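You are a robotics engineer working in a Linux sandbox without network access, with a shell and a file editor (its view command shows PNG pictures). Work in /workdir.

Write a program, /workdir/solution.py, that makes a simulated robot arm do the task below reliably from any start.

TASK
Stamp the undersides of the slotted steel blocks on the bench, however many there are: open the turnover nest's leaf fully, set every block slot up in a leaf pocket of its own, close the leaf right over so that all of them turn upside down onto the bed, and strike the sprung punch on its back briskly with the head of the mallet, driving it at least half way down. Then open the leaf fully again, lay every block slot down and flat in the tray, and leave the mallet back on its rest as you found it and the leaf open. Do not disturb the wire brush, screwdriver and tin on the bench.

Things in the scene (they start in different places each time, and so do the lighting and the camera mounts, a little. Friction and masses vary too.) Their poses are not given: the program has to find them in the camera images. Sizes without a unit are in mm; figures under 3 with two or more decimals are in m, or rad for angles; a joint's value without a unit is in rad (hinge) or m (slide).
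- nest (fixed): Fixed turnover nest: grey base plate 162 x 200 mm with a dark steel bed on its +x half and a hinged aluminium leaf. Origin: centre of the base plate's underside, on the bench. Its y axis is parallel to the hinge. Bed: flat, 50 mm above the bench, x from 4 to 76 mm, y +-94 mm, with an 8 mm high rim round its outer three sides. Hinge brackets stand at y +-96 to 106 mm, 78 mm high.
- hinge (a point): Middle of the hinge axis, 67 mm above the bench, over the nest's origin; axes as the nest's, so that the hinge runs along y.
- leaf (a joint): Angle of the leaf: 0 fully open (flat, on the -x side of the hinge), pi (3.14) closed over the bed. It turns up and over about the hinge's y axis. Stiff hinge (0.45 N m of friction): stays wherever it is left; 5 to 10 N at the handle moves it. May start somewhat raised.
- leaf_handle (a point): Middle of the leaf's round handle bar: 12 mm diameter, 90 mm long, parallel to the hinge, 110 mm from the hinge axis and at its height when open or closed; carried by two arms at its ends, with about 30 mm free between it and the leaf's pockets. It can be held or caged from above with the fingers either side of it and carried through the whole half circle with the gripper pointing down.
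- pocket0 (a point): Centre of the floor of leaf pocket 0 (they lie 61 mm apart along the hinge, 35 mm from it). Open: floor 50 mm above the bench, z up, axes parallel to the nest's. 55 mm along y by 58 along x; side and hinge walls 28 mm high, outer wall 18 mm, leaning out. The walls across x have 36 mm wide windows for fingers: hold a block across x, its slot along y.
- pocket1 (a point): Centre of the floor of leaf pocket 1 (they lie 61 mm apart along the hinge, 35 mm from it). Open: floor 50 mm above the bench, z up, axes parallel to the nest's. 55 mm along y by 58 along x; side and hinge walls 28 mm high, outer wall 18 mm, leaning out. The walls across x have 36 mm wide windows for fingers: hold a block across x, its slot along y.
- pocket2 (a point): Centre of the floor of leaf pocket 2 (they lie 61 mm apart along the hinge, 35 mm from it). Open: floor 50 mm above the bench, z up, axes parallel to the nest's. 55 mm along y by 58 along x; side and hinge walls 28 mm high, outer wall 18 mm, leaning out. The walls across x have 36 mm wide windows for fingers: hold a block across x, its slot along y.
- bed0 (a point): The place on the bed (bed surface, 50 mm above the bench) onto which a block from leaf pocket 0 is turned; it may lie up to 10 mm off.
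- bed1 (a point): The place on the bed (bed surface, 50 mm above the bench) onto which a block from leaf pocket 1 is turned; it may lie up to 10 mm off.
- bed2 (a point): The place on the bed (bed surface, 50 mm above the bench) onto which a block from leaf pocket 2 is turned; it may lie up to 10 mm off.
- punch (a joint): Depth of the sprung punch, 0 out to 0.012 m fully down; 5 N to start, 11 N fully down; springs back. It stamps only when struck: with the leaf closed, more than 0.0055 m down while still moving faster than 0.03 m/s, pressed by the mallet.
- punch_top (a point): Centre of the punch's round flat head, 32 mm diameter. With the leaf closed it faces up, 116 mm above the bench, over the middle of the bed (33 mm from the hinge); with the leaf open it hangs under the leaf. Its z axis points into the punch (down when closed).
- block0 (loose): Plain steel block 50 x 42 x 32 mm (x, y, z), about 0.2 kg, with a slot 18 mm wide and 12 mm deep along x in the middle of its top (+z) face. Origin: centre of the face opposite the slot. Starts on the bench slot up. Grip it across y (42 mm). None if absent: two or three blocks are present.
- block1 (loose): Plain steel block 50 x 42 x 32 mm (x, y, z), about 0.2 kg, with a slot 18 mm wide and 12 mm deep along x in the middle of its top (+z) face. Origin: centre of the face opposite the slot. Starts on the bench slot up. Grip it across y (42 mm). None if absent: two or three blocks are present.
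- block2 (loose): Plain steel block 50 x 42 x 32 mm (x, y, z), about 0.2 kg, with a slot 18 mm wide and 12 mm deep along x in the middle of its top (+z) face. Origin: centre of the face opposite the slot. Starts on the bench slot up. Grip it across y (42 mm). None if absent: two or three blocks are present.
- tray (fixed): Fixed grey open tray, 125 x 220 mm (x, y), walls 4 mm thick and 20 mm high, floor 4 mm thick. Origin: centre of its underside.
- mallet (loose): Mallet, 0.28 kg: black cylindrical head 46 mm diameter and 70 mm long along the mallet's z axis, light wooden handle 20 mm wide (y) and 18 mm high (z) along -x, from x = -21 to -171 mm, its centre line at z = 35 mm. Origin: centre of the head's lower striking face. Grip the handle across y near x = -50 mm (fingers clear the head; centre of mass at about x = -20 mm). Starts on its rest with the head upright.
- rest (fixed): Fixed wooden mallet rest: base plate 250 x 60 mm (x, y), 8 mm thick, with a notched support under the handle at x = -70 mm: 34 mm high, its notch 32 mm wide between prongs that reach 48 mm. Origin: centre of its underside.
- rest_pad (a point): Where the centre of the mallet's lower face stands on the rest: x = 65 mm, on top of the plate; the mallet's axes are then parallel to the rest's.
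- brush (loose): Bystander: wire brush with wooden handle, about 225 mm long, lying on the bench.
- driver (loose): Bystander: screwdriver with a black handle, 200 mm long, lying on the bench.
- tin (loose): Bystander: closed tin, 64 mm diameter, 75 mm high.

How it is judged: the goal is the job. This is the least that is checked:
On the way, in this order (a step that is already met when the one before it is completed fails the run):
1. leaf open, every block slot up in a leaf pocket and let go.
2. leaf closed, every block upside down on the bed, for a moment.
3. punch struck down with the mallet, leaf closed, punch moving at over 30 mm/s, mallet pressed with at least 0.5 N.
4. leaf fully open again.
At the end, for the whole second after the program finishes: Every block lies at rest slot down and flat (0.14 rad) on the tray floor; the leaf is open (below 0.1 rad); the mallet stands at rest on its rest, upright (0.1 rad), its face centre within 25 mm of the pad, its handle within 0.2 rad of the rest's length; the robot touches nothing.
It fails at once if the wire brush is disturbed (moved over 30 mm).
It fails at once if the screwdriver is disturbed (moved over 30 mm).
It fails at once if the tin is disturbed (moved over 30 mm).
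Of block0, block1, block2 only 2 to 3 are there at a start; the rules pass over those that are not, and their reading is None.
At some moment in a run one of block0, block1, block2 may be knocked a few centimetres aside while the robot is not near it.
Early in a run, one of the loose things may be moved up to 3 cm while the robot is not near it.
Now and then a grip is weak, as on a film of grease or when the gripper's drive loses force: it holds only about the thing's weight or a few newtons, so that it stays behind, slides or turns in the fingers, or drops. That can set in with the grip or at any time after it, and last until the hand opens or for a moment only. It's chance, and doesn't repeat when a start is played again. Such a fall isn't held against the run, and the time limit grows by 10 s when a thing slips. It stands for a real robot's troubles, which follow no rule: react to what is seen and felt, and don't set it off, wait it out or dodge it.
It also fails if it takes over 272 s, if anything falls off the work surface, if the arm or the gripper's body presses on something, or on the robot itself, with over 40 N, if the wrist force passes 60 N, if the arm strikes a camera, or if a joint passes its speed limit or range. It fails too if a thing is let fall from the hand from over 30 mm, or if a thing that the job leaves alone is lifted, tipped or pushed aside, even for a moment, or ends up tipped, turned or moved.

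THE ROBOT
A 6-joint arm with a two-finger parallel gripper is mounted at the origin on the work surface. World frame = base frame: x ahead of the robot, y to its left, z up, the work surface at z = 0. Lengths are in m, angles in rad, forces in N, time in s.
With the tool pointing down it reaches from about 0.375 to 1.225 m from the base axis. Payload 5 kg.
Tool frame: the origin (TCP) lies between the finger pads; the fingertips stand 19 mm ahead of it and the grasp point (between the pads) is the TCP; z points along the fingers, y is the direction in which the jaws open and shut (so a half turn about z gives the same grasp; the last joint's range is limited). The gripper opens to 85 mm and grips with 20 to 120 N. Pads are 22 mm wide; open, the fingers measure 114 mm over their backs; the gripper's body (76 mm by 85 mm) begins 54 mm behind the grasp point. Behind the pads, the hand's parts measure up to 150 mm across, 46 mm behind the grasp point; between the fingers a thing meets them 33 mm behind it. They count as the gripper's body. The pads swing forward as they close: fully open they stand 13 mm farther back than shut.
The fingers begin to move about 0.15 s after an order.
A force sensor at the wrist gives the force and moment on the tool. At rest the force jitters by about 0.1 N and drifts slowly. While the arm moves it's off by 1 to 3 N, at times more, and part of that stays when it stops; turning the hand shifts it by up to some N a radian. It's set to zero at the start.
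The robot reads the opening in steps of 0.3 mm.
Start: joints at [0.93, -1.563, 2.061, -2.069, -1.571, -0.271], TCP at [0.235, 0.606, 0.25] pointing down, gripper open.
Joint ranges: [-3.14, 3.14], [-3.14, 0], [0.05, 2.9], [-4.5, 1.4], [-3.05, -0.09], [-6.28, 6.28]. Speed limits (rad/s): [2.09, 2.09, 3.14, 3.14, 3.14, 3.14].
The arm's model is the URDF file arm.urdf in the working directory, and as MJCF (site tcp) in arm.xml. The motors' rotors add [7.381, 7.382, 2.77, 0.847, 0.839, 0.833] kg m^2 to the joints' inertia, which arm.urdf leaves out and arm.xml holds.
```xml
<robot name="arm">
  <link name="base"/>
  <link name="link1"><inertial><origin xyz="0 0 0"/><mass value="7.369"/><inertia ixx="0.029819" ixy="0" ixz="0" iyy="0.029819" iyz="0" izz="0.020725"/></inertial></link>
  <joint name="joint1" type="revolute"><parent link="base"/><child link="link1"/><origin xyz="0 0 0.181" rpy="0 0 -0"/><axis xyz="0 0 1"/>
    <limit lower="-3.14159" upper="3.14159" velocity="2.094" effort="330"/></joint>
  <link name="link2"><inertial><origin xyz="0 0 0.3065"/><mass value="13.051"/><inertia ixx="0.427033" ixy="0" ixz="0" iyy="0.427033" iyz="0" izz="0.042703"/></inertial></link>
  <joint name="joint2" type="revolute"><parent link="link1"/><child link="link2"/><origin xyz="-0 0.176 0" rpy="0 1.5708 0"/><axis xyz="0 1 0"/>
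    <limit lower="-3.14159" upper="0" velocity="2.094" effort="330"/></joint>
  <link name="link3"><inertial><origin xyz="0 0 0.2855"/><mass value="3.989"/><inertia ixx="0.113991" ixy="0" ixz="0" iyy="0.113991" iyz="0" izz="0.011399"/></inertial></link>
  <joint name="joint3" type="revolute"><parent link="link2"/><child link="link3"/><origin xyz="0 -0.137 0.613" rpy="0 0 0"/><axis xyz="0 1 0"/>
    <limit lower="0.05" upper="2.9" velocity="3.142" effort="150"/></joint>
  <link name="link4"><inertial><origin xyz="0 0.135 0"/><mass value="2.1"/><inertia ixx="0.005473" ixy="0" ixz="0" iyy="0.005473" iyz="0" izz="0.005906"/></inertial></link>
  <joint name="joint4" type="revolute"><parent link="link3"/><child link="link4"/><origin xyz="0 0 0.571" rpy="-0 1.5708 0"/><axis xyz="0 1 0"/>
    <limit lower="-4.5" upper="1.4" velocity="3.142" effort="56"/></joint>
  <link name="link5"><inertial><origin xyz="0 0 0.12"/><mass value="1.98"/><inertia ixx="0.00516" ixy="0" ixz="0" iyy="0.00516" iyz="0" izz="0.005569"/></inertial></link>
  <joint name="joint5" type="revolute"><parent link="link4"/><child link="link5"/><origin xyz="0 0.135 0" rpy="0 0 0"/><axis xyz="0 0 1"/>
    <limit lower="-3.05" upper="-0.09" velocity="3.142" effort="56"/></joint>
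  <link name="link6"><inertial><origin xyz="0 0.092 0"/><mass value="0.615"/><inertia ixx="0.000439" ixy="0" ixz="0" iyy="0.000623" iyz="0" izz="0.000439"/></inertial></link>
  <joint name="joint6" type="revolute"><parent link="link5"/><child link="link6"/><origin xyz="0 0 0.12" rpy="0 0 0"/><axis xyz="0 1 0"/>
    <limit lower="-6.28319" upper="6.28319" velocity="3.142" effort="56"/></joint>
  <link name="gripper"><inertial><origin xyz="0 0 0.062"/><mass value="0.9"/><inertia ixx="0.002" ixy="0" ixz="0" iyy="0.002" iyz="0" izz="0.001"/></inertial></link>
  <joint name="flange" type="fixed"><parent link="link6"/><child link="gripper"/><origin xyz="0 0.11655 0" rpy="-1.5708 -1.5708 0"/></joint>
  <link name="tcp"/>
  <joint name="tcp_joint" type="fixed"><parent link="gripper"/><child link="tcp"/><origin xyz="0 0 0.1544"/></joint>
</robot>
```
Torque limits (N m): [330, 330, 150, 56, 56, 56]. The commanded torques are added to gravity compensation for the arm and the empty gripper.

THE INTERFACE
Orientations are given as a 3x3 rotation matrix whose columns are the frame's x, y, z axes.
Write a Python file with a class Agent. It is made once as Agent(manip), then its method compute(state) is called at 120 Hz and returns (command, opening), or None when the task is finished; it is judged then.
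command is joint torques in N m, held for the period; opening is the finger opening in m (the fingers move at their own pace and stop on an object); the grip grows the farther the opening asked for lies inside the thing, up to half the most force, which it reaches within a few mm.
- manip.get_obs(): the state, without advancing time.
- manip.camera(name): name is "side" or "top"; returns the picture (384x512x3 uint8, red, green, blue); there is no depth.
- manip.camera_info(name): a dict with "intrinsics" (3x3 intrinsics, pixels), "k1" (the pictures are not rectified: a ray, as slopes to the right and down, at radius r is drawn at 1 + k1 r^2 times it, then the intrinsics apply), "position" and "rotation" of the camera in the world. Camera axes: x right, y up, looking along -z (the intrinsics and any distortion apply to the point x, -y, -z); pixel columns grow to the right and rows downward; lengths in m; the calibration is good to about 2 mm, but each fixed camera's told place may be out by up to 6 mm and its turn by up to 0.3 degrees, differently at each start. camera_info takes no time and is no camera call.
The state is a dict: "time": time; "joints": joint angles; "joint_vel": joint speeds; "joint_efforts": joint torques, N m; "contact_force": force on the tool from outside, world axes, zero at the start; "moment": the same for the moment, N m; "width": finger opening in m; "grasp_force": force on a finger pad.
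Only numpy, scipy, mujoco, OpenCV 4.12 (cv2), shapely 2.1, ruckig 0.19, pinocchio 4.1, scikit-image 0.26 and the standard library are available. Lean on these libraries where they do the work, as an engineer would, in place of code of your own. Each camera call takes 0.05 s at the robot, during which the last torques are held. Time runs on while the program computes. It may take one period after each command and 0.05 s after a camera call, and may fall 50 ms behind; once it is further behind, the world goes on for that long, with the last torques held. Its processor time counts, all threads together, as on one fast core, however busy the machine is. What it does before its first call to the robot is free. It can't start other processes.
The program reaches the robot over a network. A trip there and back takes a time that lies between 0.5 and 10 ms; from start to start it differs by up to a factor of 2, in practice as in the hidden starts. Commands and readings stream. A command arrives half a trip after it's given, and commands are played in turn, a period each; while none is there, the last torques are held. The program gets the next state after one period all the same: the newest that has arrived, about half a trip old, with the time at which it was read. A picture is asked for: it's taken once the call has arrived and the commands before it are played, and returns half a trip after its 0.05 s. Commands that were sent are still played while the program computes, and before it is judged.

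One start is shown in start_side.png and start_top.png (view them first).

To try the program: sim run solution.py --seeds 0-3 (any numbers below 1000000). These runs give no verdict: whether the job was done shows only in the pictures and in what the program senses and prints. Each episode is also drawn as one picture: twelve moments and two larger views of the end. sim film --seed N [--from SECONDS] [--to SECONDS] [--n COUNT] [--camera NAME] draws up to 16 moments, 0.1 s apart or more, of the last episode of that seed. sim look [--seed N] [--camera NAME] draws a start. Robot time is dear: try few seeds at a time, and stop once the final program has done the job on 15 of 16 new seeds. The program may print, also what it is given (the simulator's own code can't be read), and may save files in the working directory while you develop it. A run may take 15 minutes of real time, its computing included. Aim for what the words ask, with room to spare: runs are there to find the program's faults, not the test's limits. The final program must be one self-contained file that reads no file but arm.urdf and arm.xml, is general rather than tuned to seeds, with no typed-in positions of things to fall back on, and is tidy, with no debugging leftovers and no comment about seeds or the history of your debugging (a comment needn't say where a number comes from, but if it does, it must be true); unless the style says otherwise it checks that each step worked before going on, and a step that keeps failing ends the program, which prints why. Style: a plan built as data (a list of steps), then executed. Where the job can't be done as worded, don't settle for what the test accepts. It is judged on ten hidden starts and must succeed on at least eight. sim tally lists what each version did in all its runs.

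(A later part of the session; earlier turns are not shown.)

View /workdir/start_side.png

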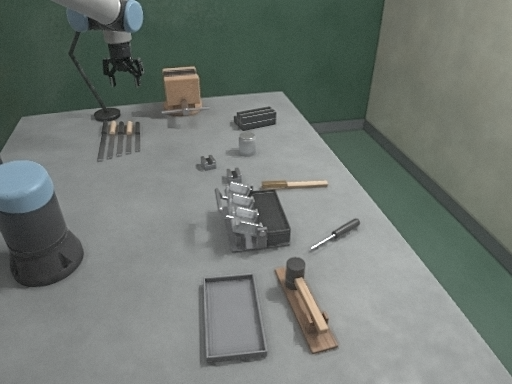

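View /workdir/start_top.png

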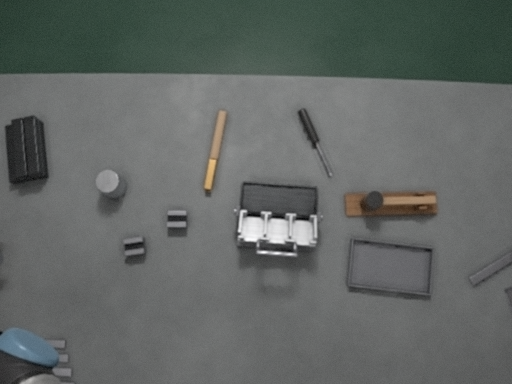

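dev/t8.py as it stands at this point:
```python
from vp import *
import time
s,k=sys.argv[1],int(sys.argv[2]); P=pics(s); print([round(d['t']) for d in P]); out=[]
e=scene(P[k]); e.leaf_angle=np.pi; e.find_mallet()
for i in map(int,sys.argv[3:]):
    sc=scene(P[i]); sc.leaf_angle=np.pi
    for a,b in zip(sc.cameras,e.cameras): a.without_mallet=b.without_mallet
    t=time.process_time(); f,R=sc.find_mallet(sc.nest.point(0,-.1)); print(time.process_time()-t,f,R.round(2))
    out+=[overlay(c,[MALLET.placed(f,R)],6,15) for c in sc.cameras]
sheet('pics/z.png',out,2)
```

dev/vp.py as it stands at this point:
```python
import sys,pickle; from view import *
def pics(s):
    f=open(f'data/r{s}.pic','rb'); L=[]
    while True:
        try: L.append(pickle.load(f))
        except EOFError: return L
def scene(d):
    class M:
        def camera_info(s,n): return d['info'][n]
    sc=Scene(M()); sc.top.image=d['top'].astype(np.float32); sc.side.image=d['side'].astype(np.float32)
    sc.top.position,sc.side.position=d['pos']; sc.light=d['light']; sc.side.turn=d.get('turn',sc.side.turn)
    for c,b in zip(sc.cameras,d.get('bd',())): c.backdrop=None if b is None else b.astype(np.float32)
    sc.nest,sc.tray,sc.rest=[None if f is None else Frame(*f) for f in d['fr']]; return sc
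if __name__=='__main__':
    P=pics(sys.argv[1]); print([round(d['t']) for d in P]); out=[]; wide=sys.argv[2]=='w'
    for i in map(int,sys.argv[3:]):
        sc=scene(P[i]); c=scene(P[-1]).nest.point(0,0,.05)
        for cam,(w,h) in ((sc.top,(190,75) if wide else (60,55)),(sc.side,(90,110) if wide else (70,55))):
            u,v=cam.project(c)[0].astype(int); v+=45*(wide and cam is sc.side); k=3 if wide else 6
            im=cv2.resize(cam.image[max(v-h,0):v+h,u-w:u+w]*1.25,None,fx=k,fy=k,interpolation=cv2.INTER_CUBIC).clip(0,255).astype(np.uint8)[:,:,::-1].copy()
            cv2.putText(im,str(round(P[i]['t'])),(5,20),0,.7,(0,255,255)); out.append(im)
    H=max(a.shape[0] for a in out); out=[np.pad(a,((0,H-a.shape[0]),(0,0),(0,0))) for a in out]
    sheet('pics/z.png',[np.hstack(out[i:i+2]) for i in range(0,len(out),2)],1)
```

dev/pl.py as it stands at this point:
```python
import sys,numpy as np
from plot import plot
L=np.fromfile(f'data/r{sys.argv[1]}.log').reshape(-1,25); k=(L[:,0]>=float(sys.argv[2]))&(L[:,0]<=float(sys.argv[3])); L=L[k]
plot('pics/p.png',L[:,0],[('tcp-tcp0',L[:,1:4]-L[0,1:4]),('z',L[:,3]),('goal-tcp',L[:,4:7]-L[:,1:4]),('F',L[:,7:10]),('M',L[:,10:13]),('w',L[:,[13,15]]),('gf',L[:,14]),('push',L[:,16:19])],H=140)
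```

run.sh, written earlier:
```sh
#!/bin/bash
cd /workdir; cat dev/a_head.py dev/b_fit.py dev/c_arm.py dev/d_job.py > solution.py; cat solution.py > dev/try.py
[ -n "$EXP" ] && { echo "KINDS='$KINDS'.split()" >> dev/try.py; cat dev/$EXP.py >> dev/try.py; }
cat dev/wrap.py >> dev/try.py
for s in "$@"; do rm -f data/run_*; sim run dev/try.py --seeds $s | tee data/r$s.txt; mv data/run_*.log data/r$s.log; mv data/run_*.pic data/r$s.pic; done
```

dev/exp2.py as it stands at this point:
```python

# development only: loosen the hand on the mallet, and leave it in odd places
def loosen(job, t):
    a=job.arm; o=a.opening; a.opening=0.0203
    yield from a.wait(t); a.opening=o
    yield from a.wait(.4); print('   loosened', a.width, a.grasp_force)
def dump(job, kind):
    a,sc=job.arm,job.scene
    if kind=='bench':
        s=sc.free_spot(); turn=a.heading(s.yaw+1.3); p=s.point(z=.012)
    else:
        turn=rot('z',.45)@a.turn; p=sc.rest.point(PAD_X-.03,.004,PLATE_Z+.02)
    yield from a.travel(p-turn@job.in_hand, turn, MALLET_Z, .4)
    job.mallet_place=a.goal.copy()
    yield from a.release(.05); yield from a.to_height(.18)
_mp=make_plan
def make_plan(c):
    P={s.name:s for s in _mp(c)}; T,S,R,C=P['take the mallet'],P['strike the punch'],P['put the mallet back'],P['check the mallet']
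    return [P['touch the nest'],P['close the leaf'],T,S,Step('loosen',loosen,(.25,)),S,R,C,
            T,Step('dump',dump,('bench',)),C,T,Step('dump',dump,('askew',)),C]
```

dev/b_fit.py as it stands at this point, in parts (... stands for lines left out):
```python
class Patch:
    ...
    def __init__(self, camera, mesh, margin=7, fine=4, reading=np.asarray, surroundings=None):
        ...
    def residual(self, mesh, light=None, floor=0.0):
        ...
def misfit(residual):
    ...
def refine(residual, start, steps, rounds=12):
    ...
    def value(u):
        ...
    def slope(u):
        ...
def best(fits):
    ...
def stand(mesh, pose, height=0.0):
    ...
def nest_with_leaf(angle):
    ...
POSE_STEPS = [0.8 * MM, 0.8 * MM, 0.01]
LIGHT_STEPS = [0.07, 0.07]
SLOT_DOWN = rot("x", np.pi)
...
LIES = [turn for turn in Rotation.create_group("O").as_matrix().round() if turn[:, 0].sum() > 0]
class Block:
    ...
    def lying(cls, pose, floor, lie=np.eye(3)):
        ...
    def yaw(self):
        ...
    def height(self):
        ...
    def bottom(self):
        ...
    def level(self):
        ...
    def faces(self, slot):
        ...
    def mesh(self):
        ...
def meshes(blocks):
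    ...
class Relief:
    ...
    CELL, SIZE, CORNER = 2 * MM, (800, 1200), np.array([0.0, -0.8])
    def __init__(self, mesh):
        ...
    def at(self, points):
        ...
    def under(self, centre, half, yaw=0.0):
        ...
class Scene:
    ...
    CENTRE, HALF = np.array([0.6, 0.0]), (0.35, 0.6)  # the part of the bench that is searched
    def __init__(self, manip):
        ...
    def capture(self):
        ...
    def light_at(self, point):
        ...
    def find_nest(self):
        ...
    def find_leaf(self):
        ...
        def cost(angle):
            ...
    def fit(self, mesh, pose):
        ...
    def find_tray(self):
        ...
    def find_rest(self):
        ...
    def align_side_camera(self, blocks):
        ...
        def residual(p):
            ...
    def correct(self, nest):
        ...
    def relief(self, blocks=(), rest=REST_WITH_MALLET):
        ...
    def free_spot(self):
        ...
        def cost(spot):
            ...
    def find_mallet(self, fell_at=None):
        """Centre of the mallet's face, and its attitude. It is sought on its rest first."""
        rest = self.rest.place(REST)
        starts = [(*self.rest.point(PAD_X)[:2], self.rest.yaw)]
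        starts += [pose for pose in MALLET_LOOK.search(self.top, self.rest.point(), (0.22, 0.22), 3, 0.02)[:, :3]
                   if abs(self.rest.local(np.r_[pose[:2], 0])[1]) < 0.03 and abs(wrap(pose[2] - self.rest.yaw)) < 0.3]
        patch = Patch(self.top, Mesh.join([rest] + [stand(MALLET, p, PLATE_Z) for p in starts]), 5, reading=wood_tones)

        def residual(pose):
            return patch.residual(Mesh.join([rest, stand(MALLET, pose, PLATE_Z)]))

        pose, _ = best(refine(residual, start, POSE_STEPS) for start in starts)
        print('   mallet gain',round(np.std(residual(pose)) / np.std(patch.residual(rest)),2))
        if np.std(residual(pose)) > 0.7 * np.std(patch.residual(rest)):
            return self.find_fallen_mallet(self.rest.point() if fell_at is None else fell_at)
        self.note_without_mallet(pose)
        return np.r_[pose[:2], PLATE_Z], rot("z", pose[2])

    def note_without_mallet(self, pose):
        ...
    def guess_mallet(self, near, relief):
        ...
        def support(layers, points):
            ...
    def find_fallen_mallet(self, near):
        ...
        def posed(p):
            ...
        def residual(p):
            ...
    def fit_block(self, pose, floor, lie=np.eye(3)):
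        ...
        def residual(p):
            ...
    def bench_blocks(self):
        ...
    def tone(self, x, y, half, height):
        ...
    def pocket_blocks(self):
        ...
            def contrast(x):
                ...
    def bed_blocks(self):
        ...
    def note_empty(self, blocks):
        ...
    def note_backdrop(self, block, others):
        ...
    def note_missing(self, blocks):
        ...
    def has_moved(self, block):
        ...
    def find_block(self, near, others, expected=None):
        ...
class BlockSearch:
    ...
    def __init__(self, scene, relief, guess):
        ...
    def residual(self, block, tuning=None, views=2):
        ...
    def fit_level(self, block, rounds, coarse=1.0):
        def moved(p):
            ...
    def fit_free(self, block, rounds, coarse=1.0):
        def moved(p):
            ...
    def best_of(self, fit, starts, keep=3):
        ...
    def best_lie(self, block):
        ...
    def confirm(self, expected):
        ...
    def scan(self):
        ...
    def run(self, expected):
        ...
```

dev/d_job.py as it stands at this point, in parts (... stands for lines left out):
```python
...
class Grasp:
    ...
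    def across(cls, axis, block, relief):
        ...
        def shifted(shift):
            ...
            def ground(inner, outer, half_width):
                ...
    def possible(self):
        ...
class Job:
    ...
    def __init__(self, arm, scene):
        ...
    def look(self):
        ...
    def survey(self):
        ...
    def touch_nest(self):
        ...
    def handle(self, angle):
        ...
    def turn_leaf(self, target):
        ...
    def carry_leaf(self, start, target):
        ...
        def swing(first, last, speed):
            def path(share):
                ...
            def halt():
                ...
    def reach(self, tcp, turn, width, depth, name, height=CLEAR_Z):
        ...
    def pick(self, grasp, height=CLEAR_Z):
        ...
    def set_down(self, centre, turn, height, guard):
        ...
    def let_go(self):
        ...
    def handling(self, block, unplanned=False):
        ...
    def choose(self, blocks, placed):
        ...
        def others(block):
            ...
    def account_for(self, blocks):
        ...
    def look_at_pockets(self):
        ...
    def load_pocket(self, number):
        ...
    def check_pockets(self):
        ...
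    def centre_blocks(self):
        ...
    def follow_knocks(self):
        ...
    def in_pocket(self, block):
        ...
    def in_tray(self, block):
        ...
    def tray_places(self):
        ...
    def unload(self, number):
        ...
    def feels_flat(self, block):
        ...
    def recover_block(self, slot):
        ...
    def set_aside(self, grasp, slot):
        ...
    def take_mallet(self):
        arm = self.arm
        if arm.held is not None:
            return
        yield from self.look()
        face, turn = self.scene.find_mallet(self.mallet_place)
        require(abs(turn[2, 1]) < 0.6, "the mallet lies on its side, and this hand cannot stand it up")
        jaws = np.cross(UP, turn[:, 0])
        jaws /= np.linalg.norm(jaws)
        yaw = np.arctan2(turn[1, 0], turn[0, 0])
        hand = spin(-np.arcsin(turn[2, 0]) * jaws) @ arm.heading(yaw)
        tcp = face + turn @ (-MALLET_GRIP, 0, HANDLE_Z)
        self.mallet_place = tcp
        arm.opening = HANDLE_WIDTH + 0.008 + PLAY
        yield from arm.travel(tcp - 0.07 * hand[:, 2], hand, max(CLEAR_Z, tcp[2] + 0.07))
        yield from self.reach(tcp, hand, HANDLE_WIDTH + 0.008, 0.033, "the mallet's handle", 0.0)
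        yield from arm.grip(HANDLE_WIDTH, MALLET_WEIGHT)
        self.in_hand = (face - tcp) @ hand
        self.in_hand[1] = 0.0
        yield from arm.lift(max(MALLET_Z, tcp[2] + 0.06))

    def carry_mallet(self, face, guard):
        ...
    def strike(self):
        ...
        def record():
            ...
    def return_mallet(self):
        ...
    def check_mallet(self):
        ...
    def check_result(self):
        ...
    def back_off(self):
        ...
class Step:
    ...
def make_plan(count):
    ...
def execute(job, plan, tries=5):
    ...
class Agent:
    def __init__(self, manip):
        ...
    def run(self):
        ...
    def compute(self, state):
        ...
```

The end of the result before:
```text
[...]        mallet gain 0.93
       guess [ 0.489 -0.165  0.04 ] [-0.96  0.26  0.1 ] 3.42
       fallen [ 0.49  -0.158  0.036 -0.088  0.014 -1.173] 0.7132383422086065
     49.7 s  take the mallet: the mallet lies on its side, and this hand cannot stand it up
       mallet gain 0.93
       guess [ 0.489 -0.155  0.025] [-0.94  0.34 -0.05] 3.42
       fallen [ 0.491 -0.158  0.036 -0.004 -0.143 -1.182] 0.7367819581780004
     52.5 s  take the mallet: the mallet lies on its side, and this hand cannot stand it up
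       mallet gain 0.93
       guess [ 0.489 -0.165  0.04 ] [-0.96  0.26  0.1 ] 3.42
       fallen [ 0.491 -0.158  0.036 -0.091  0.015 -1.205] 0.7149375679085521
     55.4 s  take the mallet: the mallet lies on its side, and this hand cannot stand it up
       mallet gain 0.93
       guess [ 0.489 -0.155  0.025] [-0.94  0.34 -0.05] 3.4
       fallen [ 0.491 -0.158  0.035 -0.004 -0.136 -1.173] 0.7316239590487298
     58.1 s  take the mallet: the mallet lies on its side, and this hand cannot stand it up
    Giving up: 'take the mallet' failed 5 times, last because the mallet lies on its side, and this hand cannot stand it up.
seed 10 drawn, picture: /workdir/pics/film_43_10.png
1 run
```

```bash
cd /workdir && OMP_NUM_THREADS=1 python dev/t8.py 10 1 2 4
```

View /workdir/pics/z.png

```text
[0, 33, 47, 50, 52, 55, 58]
   mallet gain 0.49
   mallet gain 0.93
   guess [ 0.49  -0.168  0.04 ] [-0.96  0.26  0.1 ] 3.43
   fallen [ 0.49  -0.159  0.037 -0.087  0.006 -1.184] 0.7331305020791961
0.89570471 [ 0.50023815 -0.12788513  0.02312882] [[-0.94 -0.21 -0.28]
 [ 0.34 -0.33 -0.88]
 [ 0.09 -0.92  0.38]]
   mallet gain 0.93
   guess [ 0.49  -0.168  0.04 ] [-0.96  0.26  0.1 ] 3.44
   fallen [ 0.491 -0.158  0.035 -0.092  0.02  -1.193] 0.7354916473909268
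0.821668069 [ 0.50111728 -0.12698231  0.02227556] [[-0.93 -0.2  -0.29]
 [ 0.35 -0.33 -0.88]
 [ 0.08 -0.92  0.38]]
```

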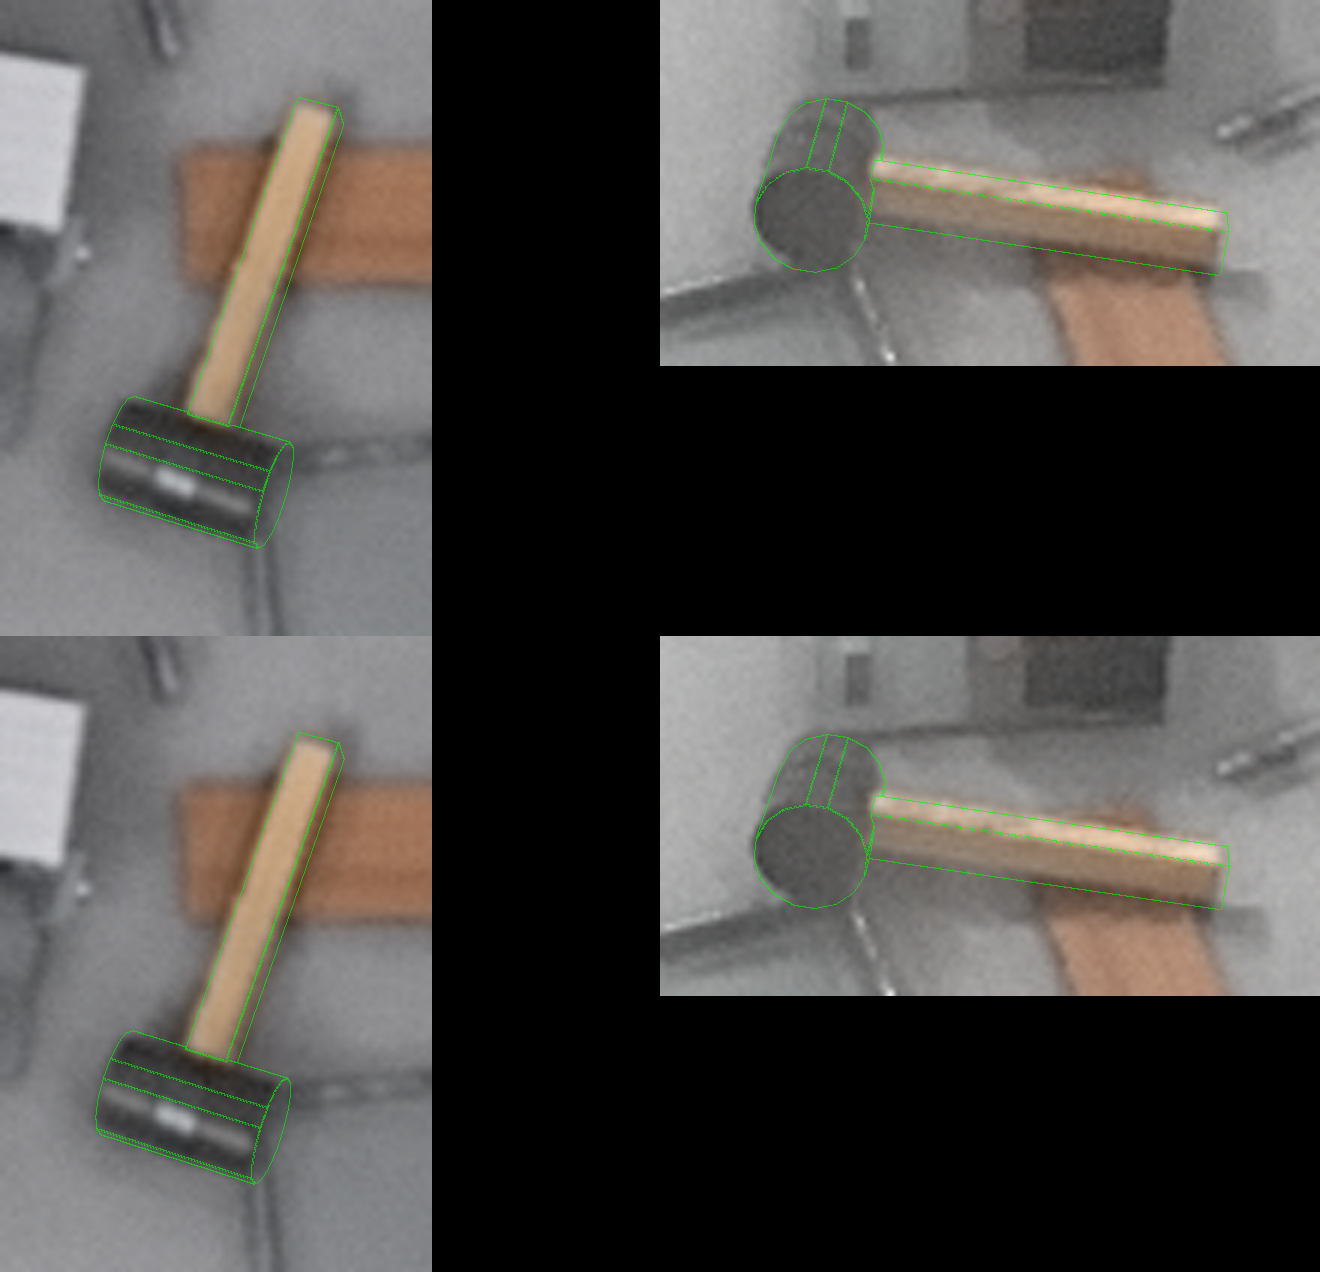

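```bash
cd /workdir && python - <<'E'
p='dev/exp2.py'; s=open(p).read()
s=s.replace("T,S,Step('loosen',loosen,(.25,)),S,R,C,","T,Step('dump',dump,('nest',)),S,R,C,")
s=s.replace("    else:\n","    elif kind=='nest':\n        turn=a.turn; p=sc.nest.point(.035,-.06,.094)\n    else:\n")
open(p,'w').write(s)
E
sed -i "s/Step('dump',dump,('nest',)),S/Step('dump',dump,('nest',)),T,S/" dev/exp2.py; EXP=exp2 dev/run.sh 11
```

```text
seed 11: stopped at 48.73 s: the force at the wrist passed 60 N (48.73 s, 4.22 s of it while the program computed)
  peaks (forces smoothed over 0.04 s; joint_speed as a share of its limit): {'wrist_N': 63.69, 'joint_speed': 0.59}
  printed:
      0.0 s  survey the bench: done
       [computed 3.7 s]
    corr [0.0073 0.0012 0.0033]
     16.1 s  touch the nest: done
     31.1 s  close the leaf: done
       mallet gain 0.58
     40.9 s  take the mallet: done
     43.3 s  dump: done
       mallet gain 0.69
seed 11 drawn, picture: /workdir/pics/film_44_11.png
1 run
```

```bash
cd /workdir && python dev/vp.py 11 w 1 2; python dev/pl.py 11 45 49
```

View /workdir/pics/z.png

```text
[0, 34, 45]
```

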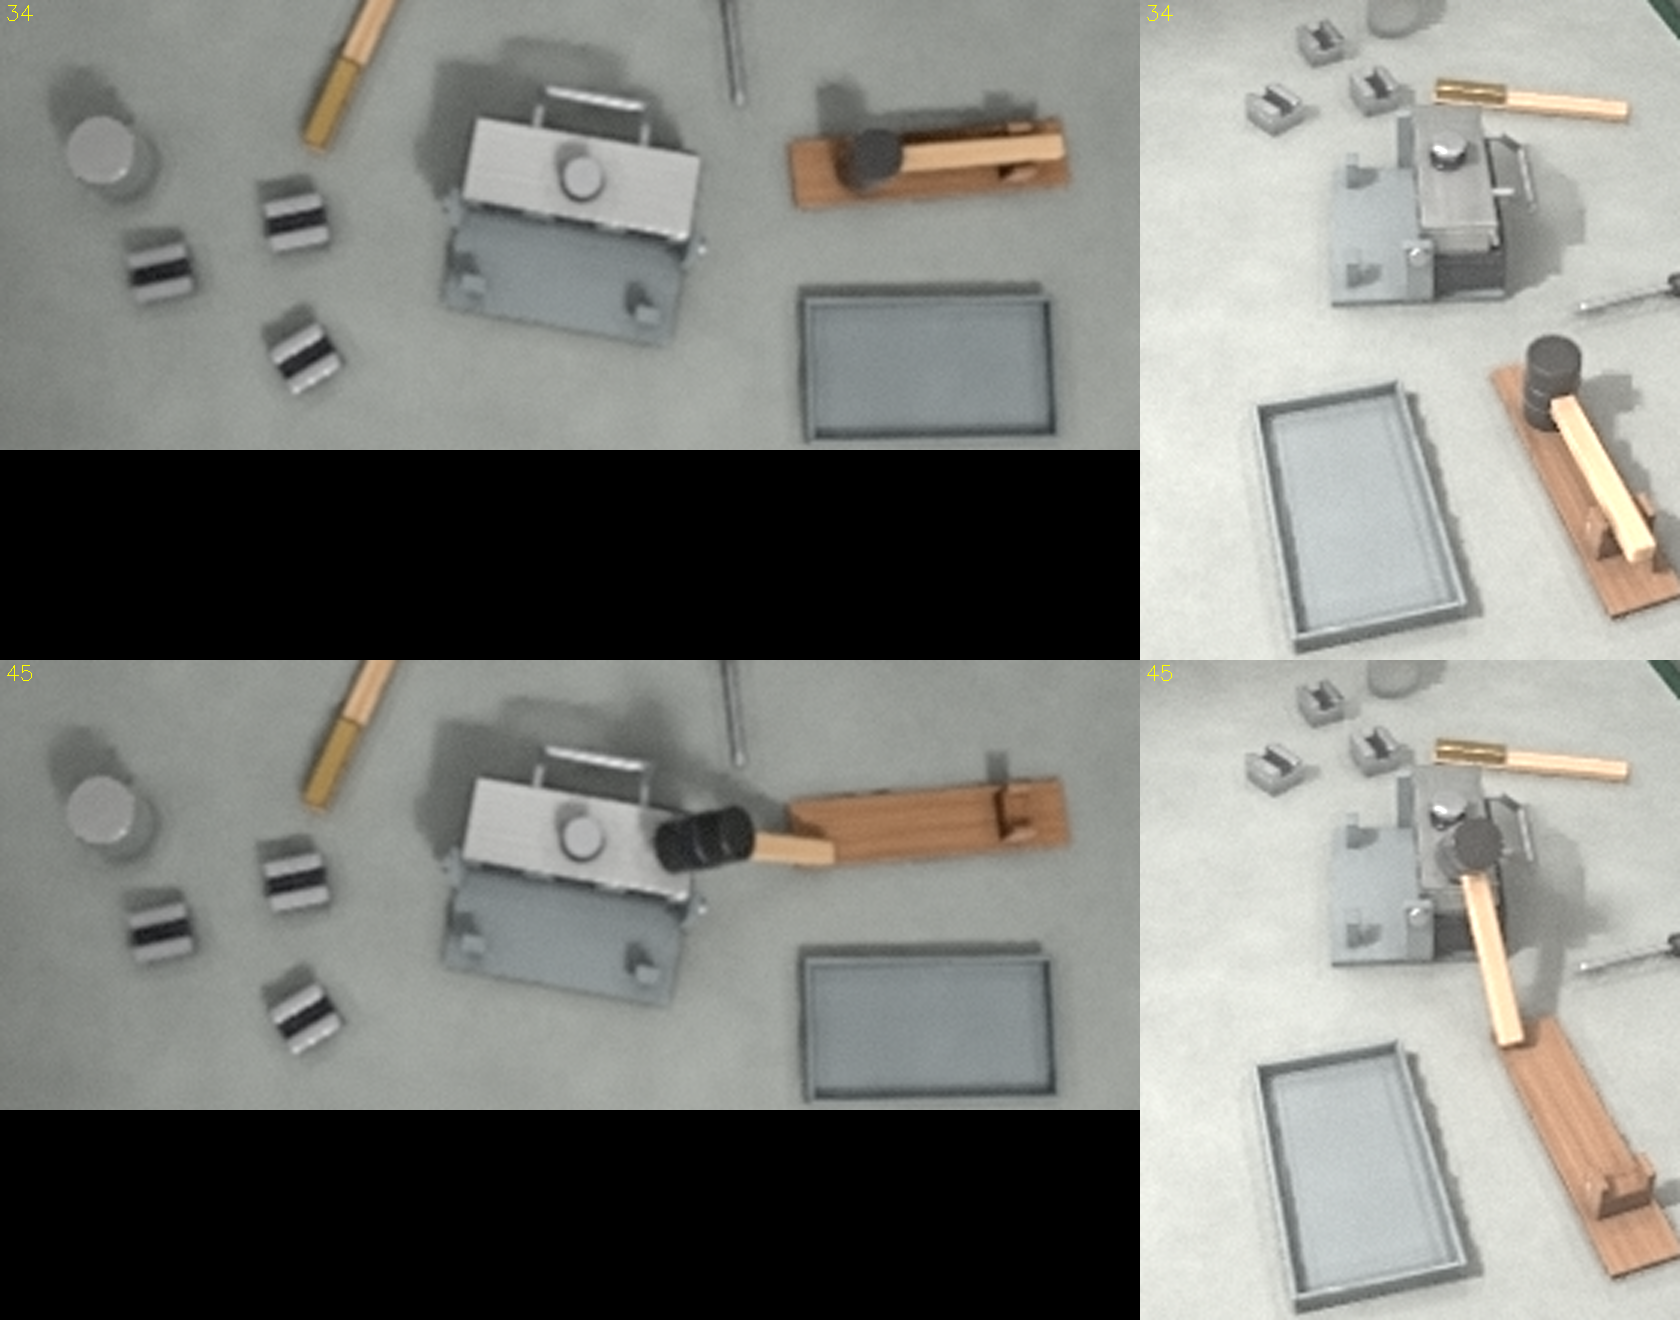

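```bash
cd /workdir && python - <<'E'
p='dev/b_fit.py'; s=open(p).read()
a=s.index('        starts = [(*self.rest.point(PAD_X)'); b=s.index("        patch = Patch(self.top, Mesh.join([rest]")
s=s[:a]+'''
        def plausible(pose):
            x, y, _ = self.rest.local(np.r_[pose[:2], 0])
            return abs(x - PAD_X) < 0.045 and abs(y) < 0.03 and abs(wrap(pose[2] - self.rest.yaw)) < 0.25

        starts = [(*self.rest.point(PAD_X)[:2], self.rest.yaw),
                  *filter(plausible, MALLET_LOOK.search(self.top, self.rest.point(), (0.22, 0.22), 3, 0.02)[:, :3])]
'''+s[b:]
s=s.replace("if np.std(residual(pose)) > 0.7 * np.std(patch.residual(rest)):","if not plausible(pose) or np.std(residual(pose)) > 0.72 * np.std(patch.residual(rest)):")
open(p,'w').write(s)
E
EXP=exp2 dev/run.sh 11
```

```text
seed 11: ran (70.35 s, 9.28 s of it while the program computed)
  peaks (forces smoothed over 0.04 s; joint_speed as a share of its limit): {'wrist_N': 24.2, 'joint_speed': 0.59}
  printed:
      0.0 s  survey the bench: done
       [computed 3.3 s]
    corr [0.0073 0.0012 0.0032]
     15.7 s  touch the nest: done
     30.8 s  close the leaf: done
       mallet gain 0.59
       relift
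     42.3 s  take the mallet: done
     44.7 s  dump: done
       mallet gain 1.04
       guess [ 0.601 -0.084  0.132] [0.07 0.76 0.64] 3.2
       fallen [ 0.593 -0.085  0.134  0.077 -0.003  0.061] 0.9835455347041627
     53.3 s  take the mallet: the fingers closed to 6 mm, not 20
       mallet gain 1.1
       guess [ 0.513 -0.16   0.025] [-0.34  0.93  0.1 ] 3.43
       fallen [ 0.52  -0.153  0.025 -0.095  0.049 -1.556] 0.5404120425479567
     57.2 s  take the mallet: the mallet lies on its side, and this hand cannot stand it up
       mallet gain 1.08
       guess [ 0.513 -0.16   0.025] [-0.34  0.93  0.1 ] 3.41
       fallen [ 0.52  -0.153  0.025 -0.098  0.051 -1.551] 0.5507589918236527
     60.4 s  take the mallet: the mallet lies on its side, and this hand cannot stand it up
       mallet gain 1.1
       guess [ 0.513 -0.16   0.025] [-0.34  0.93  0.1 ] 3.39
       fallen [ 0.521 -0.152  0.024 -0.097  0.053 -1.551] 0.5391862083280828
     63.6 s  take the mallet: the mallet lies on its side, and this hand cannot stand it up
       mallet gain 1.1
       guess [ 0.513 -0.16   0.025] [-0.34  0.93  0.1 ] 3.41
       fallen [ 0.521 -0.152  0.025 -0.096  0.049 -1.545] 0.5452091071645523
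     66.7 s  take the mallet: the mallet lies on its side, and this hand cannot stand it up
    Giving up: 'take the mallet' failed 5 times, last because the mallet lies on its side, and this hand cannot stand it up.
seed 11 drawn, picture: /workdir/pics/film_45_11.png
1 run
```

```bash
cd /workdir && sim film --seed 11 --from 49 --to 53.5 --n 12; python dev/pl.py 11 48 54; OMP_NUM_THREADS=1 python dev/t8.py 11 1 2
```

View /workdir/pics/part_5_11.png

View /workdir/pics/p.png

```text
picture: /workdir/pics/part_5_11.png
[0, 33, 47, 57, 60, 64, 67]
   mallet gain 0.59
   mallet gain 1.04
   guess [ 0.601 -0.086  0.132] [0.07 0.76 0.64] 3.2
   fallen [ 0.592 -0.086  0.134  0.091 -0.049  0.062] 0.9823116001320055
0.9879175889999999 [ 0.59178375 -0.06222701  0.108178  ] [[-0.03 -1.    0.01]
 [ 0.73 -0.03 -0.68]
 [ 0.68 -0.01  0.73]]
```

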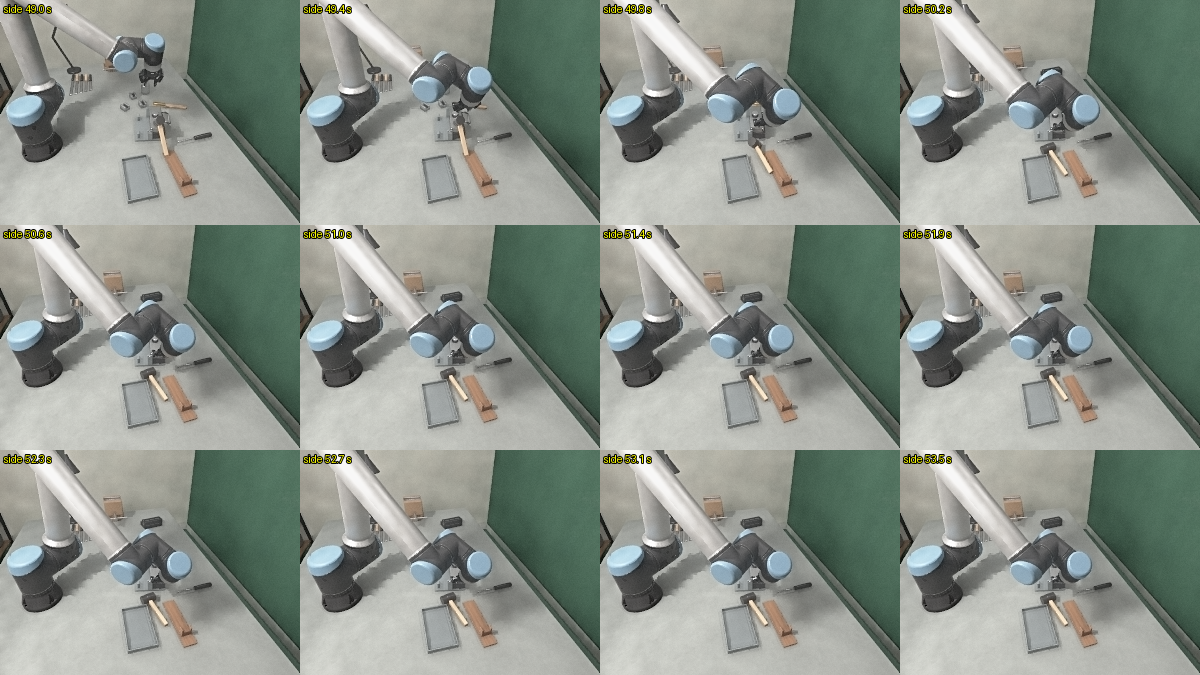

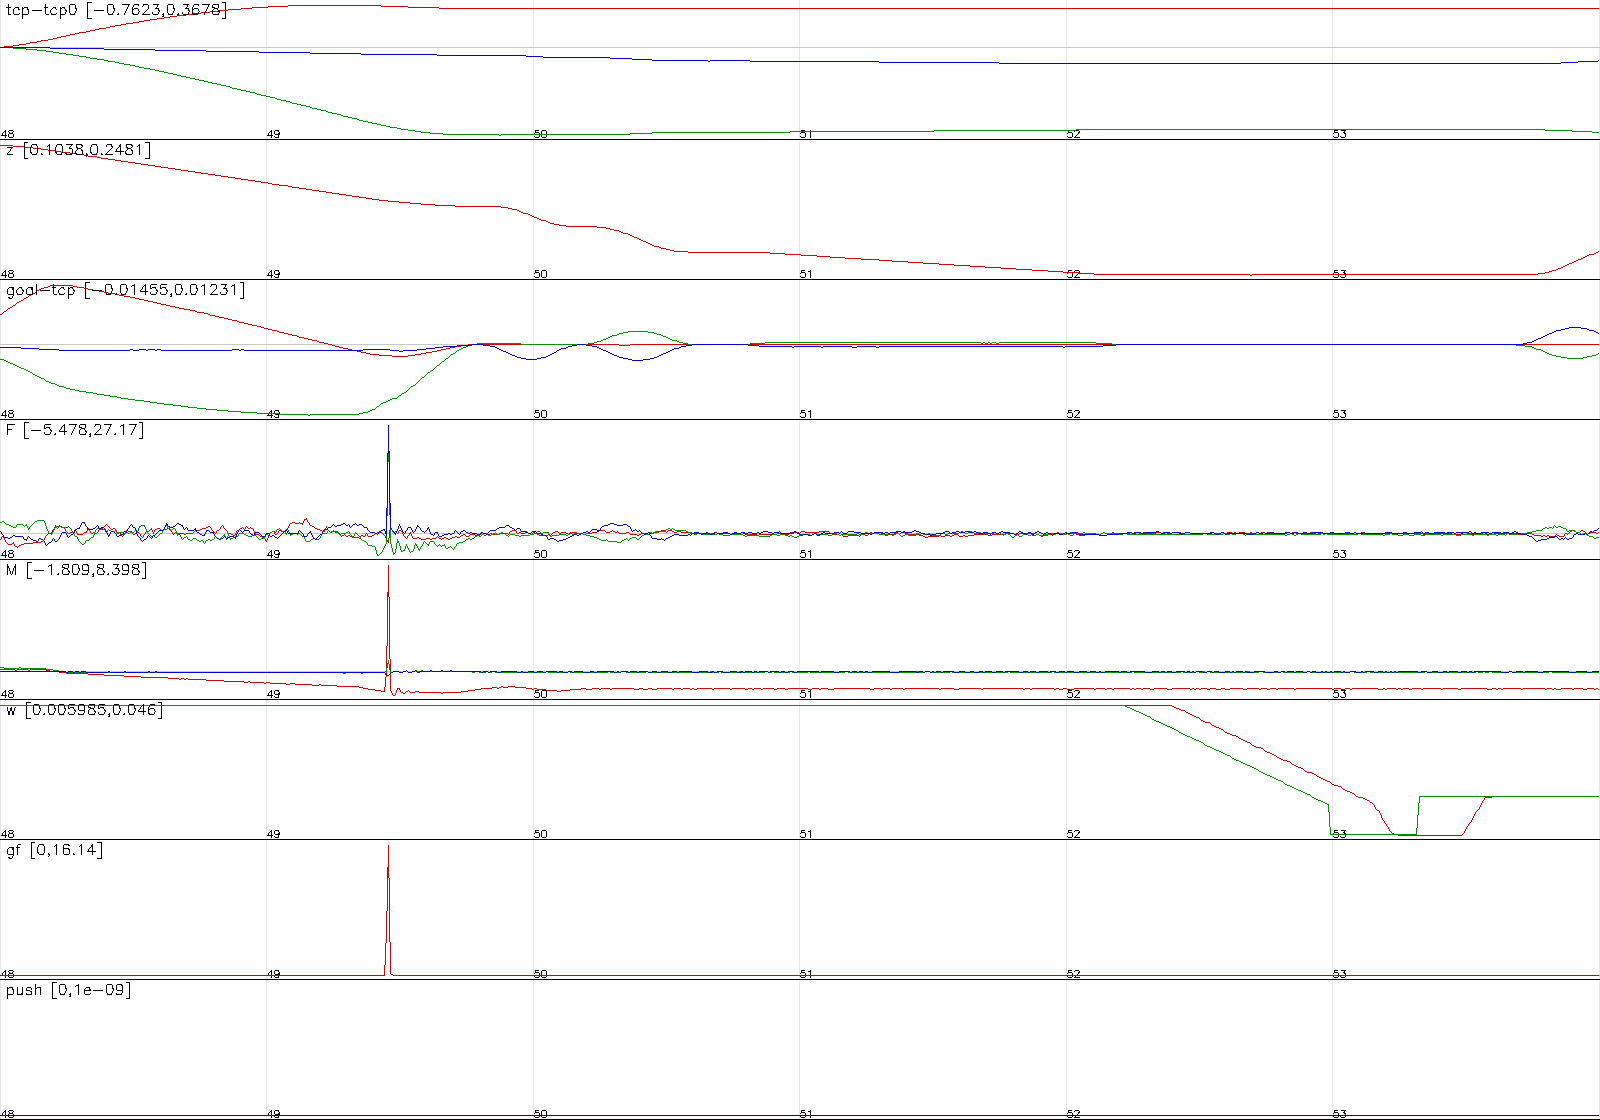

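```bash
cd /workdir && python - <<'E'
p='dev/d_job.py'; s=open(p).read()
s=s.replace('''        yield from arm.travel(tcp - 0.07 * hand[:, 2], hand, max(CLEAR_Z, tcp[2] + 0.07))
''','''        top = MALLET.placed(face, turn).quads[..., 2].max()
        yield from arm.travel(tcp - 0.07 * hand[:, 2], hand, max(CLEAR_Z, top + 0.06))
''').replace("arm.lift(max(MALLET_Z, tcp[2] + 0.06))","arm.lift(max(MALLET_Z, top + 0.04))")
open(p,'w').write(s)
E
EXP=exp2 dev/run.sh 11
```

```text
seed 11: ran (142.94 s, 11.33 s of it while the program computed)
  peaks (forces smoothed over 0.04 s; joint_speed as a share of its limit): {'wrist_N': 24.13, 'joint_speed': 0.78}
  printed:
      0.0 s  survey the bench: done
       [computed 3.5 s]
    corr [0.0073 0.0012 0.0026]
     15.9 s  touch the nest: done
     30.9 s  close the leaf: done
       mallet gain 0.58
     40.7 s  take the mallet: done
     43.0 s  dump: done
       mallet gain 1.05
       guess [ 0.596 -0.084  0.132] [0.09 0.99 0.1 ] 3.24
       fallen [ 0.592 -0.084  0.133  0.062 -0.516  0.017] 1.1257363553402269
     52.7 s  take the mallet: done
    punch 0.0032657022396897495
     54.6 s  strike the punch: the mallet has moved in the hand
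    rest 0.007659022559637782
       mallet gain 0.58
    mallet [ 0.0665 -0.0013  0.008 ] 0.9999
     61.4 s  put the mallet back: done
       mallet gain 0.59
     69.2 s  take the mallet: done
    punch 0.0002446728284368205
             struck 10.1 mm deep, 0.12 m/s at half way, 9.3 N
     72.8 s  strike the punch: done
    rest 0.0002945733926030883
     77.1 s  put the mallet back: done
       mallet gain 0.58
    mallet [ 0.0648 -0.0003  0.008 ] 0.9999
     80.0 s  check the mallet: done
       mallet gain 0.58
     87.8 s  take the mallet: done
     91.6 s  dump: done
       mallet gain 1.09
       guess [0.336 0.284 0.025] [-0.42  0.9   0.1 ] 3.6
       fallen [ 0.334  0.279  0.038 -0.002 -0.07  -0.018] 0.388346261337501
    mallet [0.6073 0.2493 0.004 ] 0.9223
     93.2 s  check the mallet: the mallet is not properly on its rest
       mallet gain 1.09
       guess [0.336 0.284 0.025] [-0.42  0.9   0.1 ] 3.59
       fallen [ 0.333  0.278  0.038  0.002 -0.068  0.004] 0.3737763165003947
    102.8 s  take the mallet: done
    rest 0.0008482913013089649
    107.5 s  put the mallet back: done
       mallet gain 0.57
    mallet [ 0.0682 -0.0005  0.008 ] 0.9999
    110.5 s  check the mallet: done
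       mallet gain 0.57
    118.2 s  take the mallet: done
    120.8 s  dump: done
       mallet gain 0.83
       guess [ 0.622 -0.278  0.033] [-0.5   0.86  0.1 ] 3.5
       fallen [ 0.623 -0.273  0.047 -0.039 -0.105 -0.101] 1.0452108837247776
    mallet [0.0375 0.0002 0.0134] 0.8977
    123.2 s  check the mallet: the mallet is not properly on its rest
       mallet gain 0.89
       guess [ 0.622 -0.278  0.033] [-0.5   0.86  0.1 ] 3.48
       fallen [ 0.624 -0.273  0.047 -0.055 -0.09  -0.114] 1.069641812552782
    134.1 s  take the mallet: done
    rest 0.002115065876566992
       mallet gain 0.57
    mallet [ 0.0667 -0.0003  0.008 ] 1.0
    140.6 s  put the mallet back: done
       mallet gain 0.57
    mallet [ 0.068  -0.0003  0.008 ] 1.0
    141.1 s  check the mallet: done
    Finished: 3 blocks stamped and laid in the tray.
seed 11 drawn, picture: /workdir/pics/film_46_11.png
1 run
```

```bash
cd /workdir && cat > dev/exp3.py <<'E'

# development only: drop a block in mid-carry
_c=Agent.compute; _S=dict(n=0,t0=None,was=False)
def _compute(s,st):
    r=_c(s,st); a=s.arm
    if r is None: return r
    up=a.held is not None and a.held>.03 and a.tcp[2]>.125
    if up and not _S['was']:
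        _S['n']+=1; _S['t0']=a.time; print('   carry',_S['n'])
    _S['was']=up or (_S['was'] and a.held is not None)
    for k in KINDS:
        n,t=map(float,k.split(':'))
        if _S['n']==n and t<a.time-_S['t0']<t+.25 and a.held is not None: return r[0],.0435
    return r
Agent.compute=_compute
E
EXP=exp3 KINDS='1:0.75 5:0.7' dev/run.sh 12 | grep -v 'bedfit\|bedrest' | cut -c1-330
```

```text
seed 12: stopped at 261.26 s: the program stopped with an error, or used up its computing time (261.26 s, 41.02 s of it while the program computed)
  peaks (forces smoothed over 0.04 s; joint_speed as a share of its limit): {'wrist_N': 27.24, 'joint_speed': 0.75}
  printed:
    Traceback (most recent call last):
      File "/workdir/dev/try.py", line 1617, in execute
        yield from step.action(job, *step.arguments)
      File "/workdir/dev/try.py", line 1403, in unload
        with self.handling(grasp.block, unplanned):
             ~~~~~~~~~~~~~^^^^^^^^^^^^^^^^^^^^^^^^
      File "/workdir/dev/try.py", line 1280, in handling
        raise Lost(reason) from None
    program.Lost: the thing slipped out of the hand
    
    During handling of the above exception, another exception occurred:
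    
    Traceback (most recent call last):
      File "/workdir/dev/try.py", line 1688, in compute
        r=super().compute(st); a=s.arm
      File "/workdir/dev/try.py", line 1664, in _compute
        r=_c(s,st); a=s.arm
      File "/workdir/dev/try.py", line 1655, in compute
        next(self.program)
        ~~~~^^^^^^^^^^^^^^
      File "/workdir/dev/try.py", line 1646, in run
        if (yield from execute(job, make_plan(job.count))):
            ^^^^^^^^^^^^^^^^^^^^^^^^^^^^^^^^^^^^^^^^^^^^^
      File "/workdir/dev/try.py", line 1627, in execute
        if isinstance(failure, kind) and not (yield from execute(job, remedy, tries)):
                                              ^^^^^^^^^^^^^^^^^^^^^^^^^^^^^^^^^^^^^^
      File "/workdir/dev/try.py", line 1617, in execute
        yield from step.action(job, *step.arguments)
      File "/workdir/dev/try.py", line 1431, in recover_block
        yield from self.look()
      File "/workdir/dev/try.py", line 1133, in look
        self.scene.capture()
        ~~~~~~~~~~~~~~~~~~^^
      File "/workdir/dev/try.py", line 1684, in c
        pickle.dump(dict(t=s.arm.time,top=sc.top.image.astype(np.float16),side=sc.side.image.astype(np.uint8),info={n:m.camera_info(n) for n in('top','side')},pos=(sc.top.position,sc.side.position),turn=sc.side.turn,bd=[None if k.backdrop is None else k.backdrop.astype(np.float16) for k in sc.cameras],
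        ~~~~~~~~~~~^^^^^^^^^^^^^^^^^^^^^^^^^^^^^^^^^^^^^^^^^^^^^^^^^^^^^^^^^^^^^^^^^^^^^^^^^^^^^^^^^^^^^^^^^^^^^^^^^^^^^^^^^^^^^^^^^^^^^^^^^^^^^^^^^^^^^^^^^^^^^^^^^^^^^^^^^^^^^^^^^^^^^^^^^^^^^^^^^^^^^^^^^^^^^^^^^^^^^^^^^^^^^^^^^^^^^^^^^^^^^^^^^^^^^^^^^^^^^^^^^^^^^^^^^^^^^^^^^^^^^^^^^^^^^^^^^^^^^^^^^^^^
    OSError: [Errno 27] File too large
      0.0 s  survey the bench: done
       [computed 3.6 s]
    corr [ 0.0013 -0.0026  0.002 ]
     15.4 s  touch the nest: done
     20.4 s  open the leaf: done
       carry 1
       [grip weak t=29.49 g=26.3 w=0.0416 z=0.132]
     29.9 s  load block 1: the thing slipped out of the hand
       [grip ok/over t=29.87 g=0.0 w=0.0282 z=0.106]
       search [([0.0, 0.0, 1.0], 0.351), ([0.0, 0.0, 1.0], 0.362), ([0.0, 0.0, 1.0], 0.35), '|', ([0.0, 0.0, 1.0], 0.346), ([1.0, 0.0, 0.0], 0.671), ([1.0, 0.0, 0.0], 0.757), '|', ([0.0, 0.0, 1.0], 0.346), ([0.2, 0.1, 1.0], 0.352), '|', ([0.0, 0.0, 1.0], 0.346), ([0.9, 0.0, 0.4], 0.559), ([1.0, -0.1, -0.0], 0.772), '|'] [0.535 0
       [computed 6.3 s]
     43.2 s  recover the block slot up: done
     45.4 s  load block 1: done
       carry 2
    insert 0 -0.0001
     55.8 s  load block 2: done
       carry 3
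    insert 0 -0.0
     67.9 s  load block 3: done
     70.4 s  check the pockets: done
     84.0 s  close the leaf: the leaf's handle stops 25 mm short
     94.9 s  open the leaf: done
    bed [(array([ 0.0466, -0.0616]), np.float64(0.121)), (array([0.0471, 0.0005]), np.float64(0.026)), (array([0.0475, 0.0616]), np.float64(-0.145))]
    113.3 s  centre the blocks on the bed: done
    125.5 s  close the leaf: done
       mallet gain 0.52
    135.2 s  take the mallet: done
    punch 0.00024031477291255876
             struck 10.1 mm deep, 0.12 m/s at half way, 9.1 N
    138.8 s  strike the punch: done
    rest 0.000287491917776668
    143.1 s  put the mallet back: done
    154.7 s  open the leaf: done
       carry 4
    tray 0.0001
       confirm 0.218 0.217 1.221
    170.3 s  unload block 1: done
       carry 5
       [grip weak t=178.28 g=26.6 w=0.0416 z=0.132]
    178.7 s  unload block 2: the thing slipped out of the hand
       [grip ok/over t=178.72 g=0.0 w=0.0279 z=0.133]
       search [([0.0, 0.0, 1.0], 0.295), ([0.0, 0.0, 1.0], 0.298), ([0.0, 0.0, 1.0], 0.299), '|', ([0.0, 0.0, 1.0], 0.255), ([1.0, 0.0, 0.0], 0.727), ([1.0, 0.0, 0.0], 0.75), '|', ([0.1, 0.0, 1.0], 0.248), ([0.0, 0.0, 1.0], 0.255), '|', ([0.1, 0.0, 1.0], 0.248), ([0.9, 0.0, 0.5], 0.673), ([1.0, -0.0, 0.0], 0.765), '|'] [ 0.398 -
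       [computed 5.8 s]
    192.5 s  recover the block slot down: the fingers did not pass the block
       search [([0.0, 0.0, 1.0], 0.304), ([0.0, 0.0, 1.0], 0.274), ([0.0, 0.0, 1.0], 0.317), '|', ([0.0, 0.0, 1.0], 0.271), ([1.0, 0.0, 0.0], 0.745), ([1.0, 0.0, 0.0], 0.78), '|', ([0.0, 0.0, 1.0], 0.271), ([0.0, 0.0, 1.0], 0.274), '|', ([0.0, 0.0, 1.0], 0.271), ([1.0, 0.0, 0.0], 0.798), ([1.0, 0.0, 0.2], 0.769), '|'] [ 0.398 -0
       [computed 5.8 s]
    206.9 s  recover the block slot down: the fingers did not pass the block
       search [([0.0, 0.0, 1.0], 0.274), ([0.0, 0.0, 1.0], 0.267), ([0.0, 0.0, 1.0], 0.315), '|', ([0.0, 0.0, 1.0], 0.267), ([1.0, 0.0, 0.0], 0.745), ([1.0, 0.0, 0.0], 0.786), '|', ([0.1, 0.0, 1.0], 0.256), ([-0.0, 0.0, 1.0], 0.262), '|', ([0.1, 0.0, 1.0], 0.256), ([1.0, 0.0, 0.2], 0.781), ([1.0, -0.0, -0.0], 0.788), '|'] [ 0.39
       [computed 5.7 s]
    221.3 s  recover the block slot down: the fingers did not pass the block
       search [([0.0, 0.0, 1.0], 0.274), ([0.0, 0.0, 1.0], 0.307), ([0.0, 0.0, 1.0], 0.322), '|', ([0.0, 0.0, 1.0], 0.27), ([1.0, 0.0, 0.0], 0.734), ([1.0, 0.0, 0.0], 0.779), '|', ([0.1, 0.0, 1.0], 0.262), ([0.0, 0.0, 1.0], 0.264), '|', ([0.1, 0.0, 1.0], 0.261), ([0.9, 0.0, 0.3], 0.748), ([1.0, -0.0, -0.0], 0.8), '|'] [ 0.398 -0
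       [computed 5.5 s]
    236.2 s  recover the block slot down: the fingers closed to 46 mm, not 50
       search [([0.0, 0.0, 1.0], 0.301), ([0.0, 0.0, 1.0], 0.259), ([0.0, 0.0, 1.0], 0.307), '|', ([0.0, 0.0, 1.0], 0.259), ([1.0, 0.0, 0.0], 0.734), ([1.0, 0.0, 0.0], 0.775), '|', ([0.0, 0.0, 1.0], 0.256), ([0.0, 0.0, 1.0], 0.259), '|', ([0.0, 0.0, 1.0], 0.256), ([1.0, -0.0, 0.3], 0.746), ([1.0, 0.0, 0.0], 0.805), '|'] [ 0.397 
       [computed 5.7 s]
       carry 6
seed 12 drawn, picture: /workdir/pics/film_47_12.png
1 run
```

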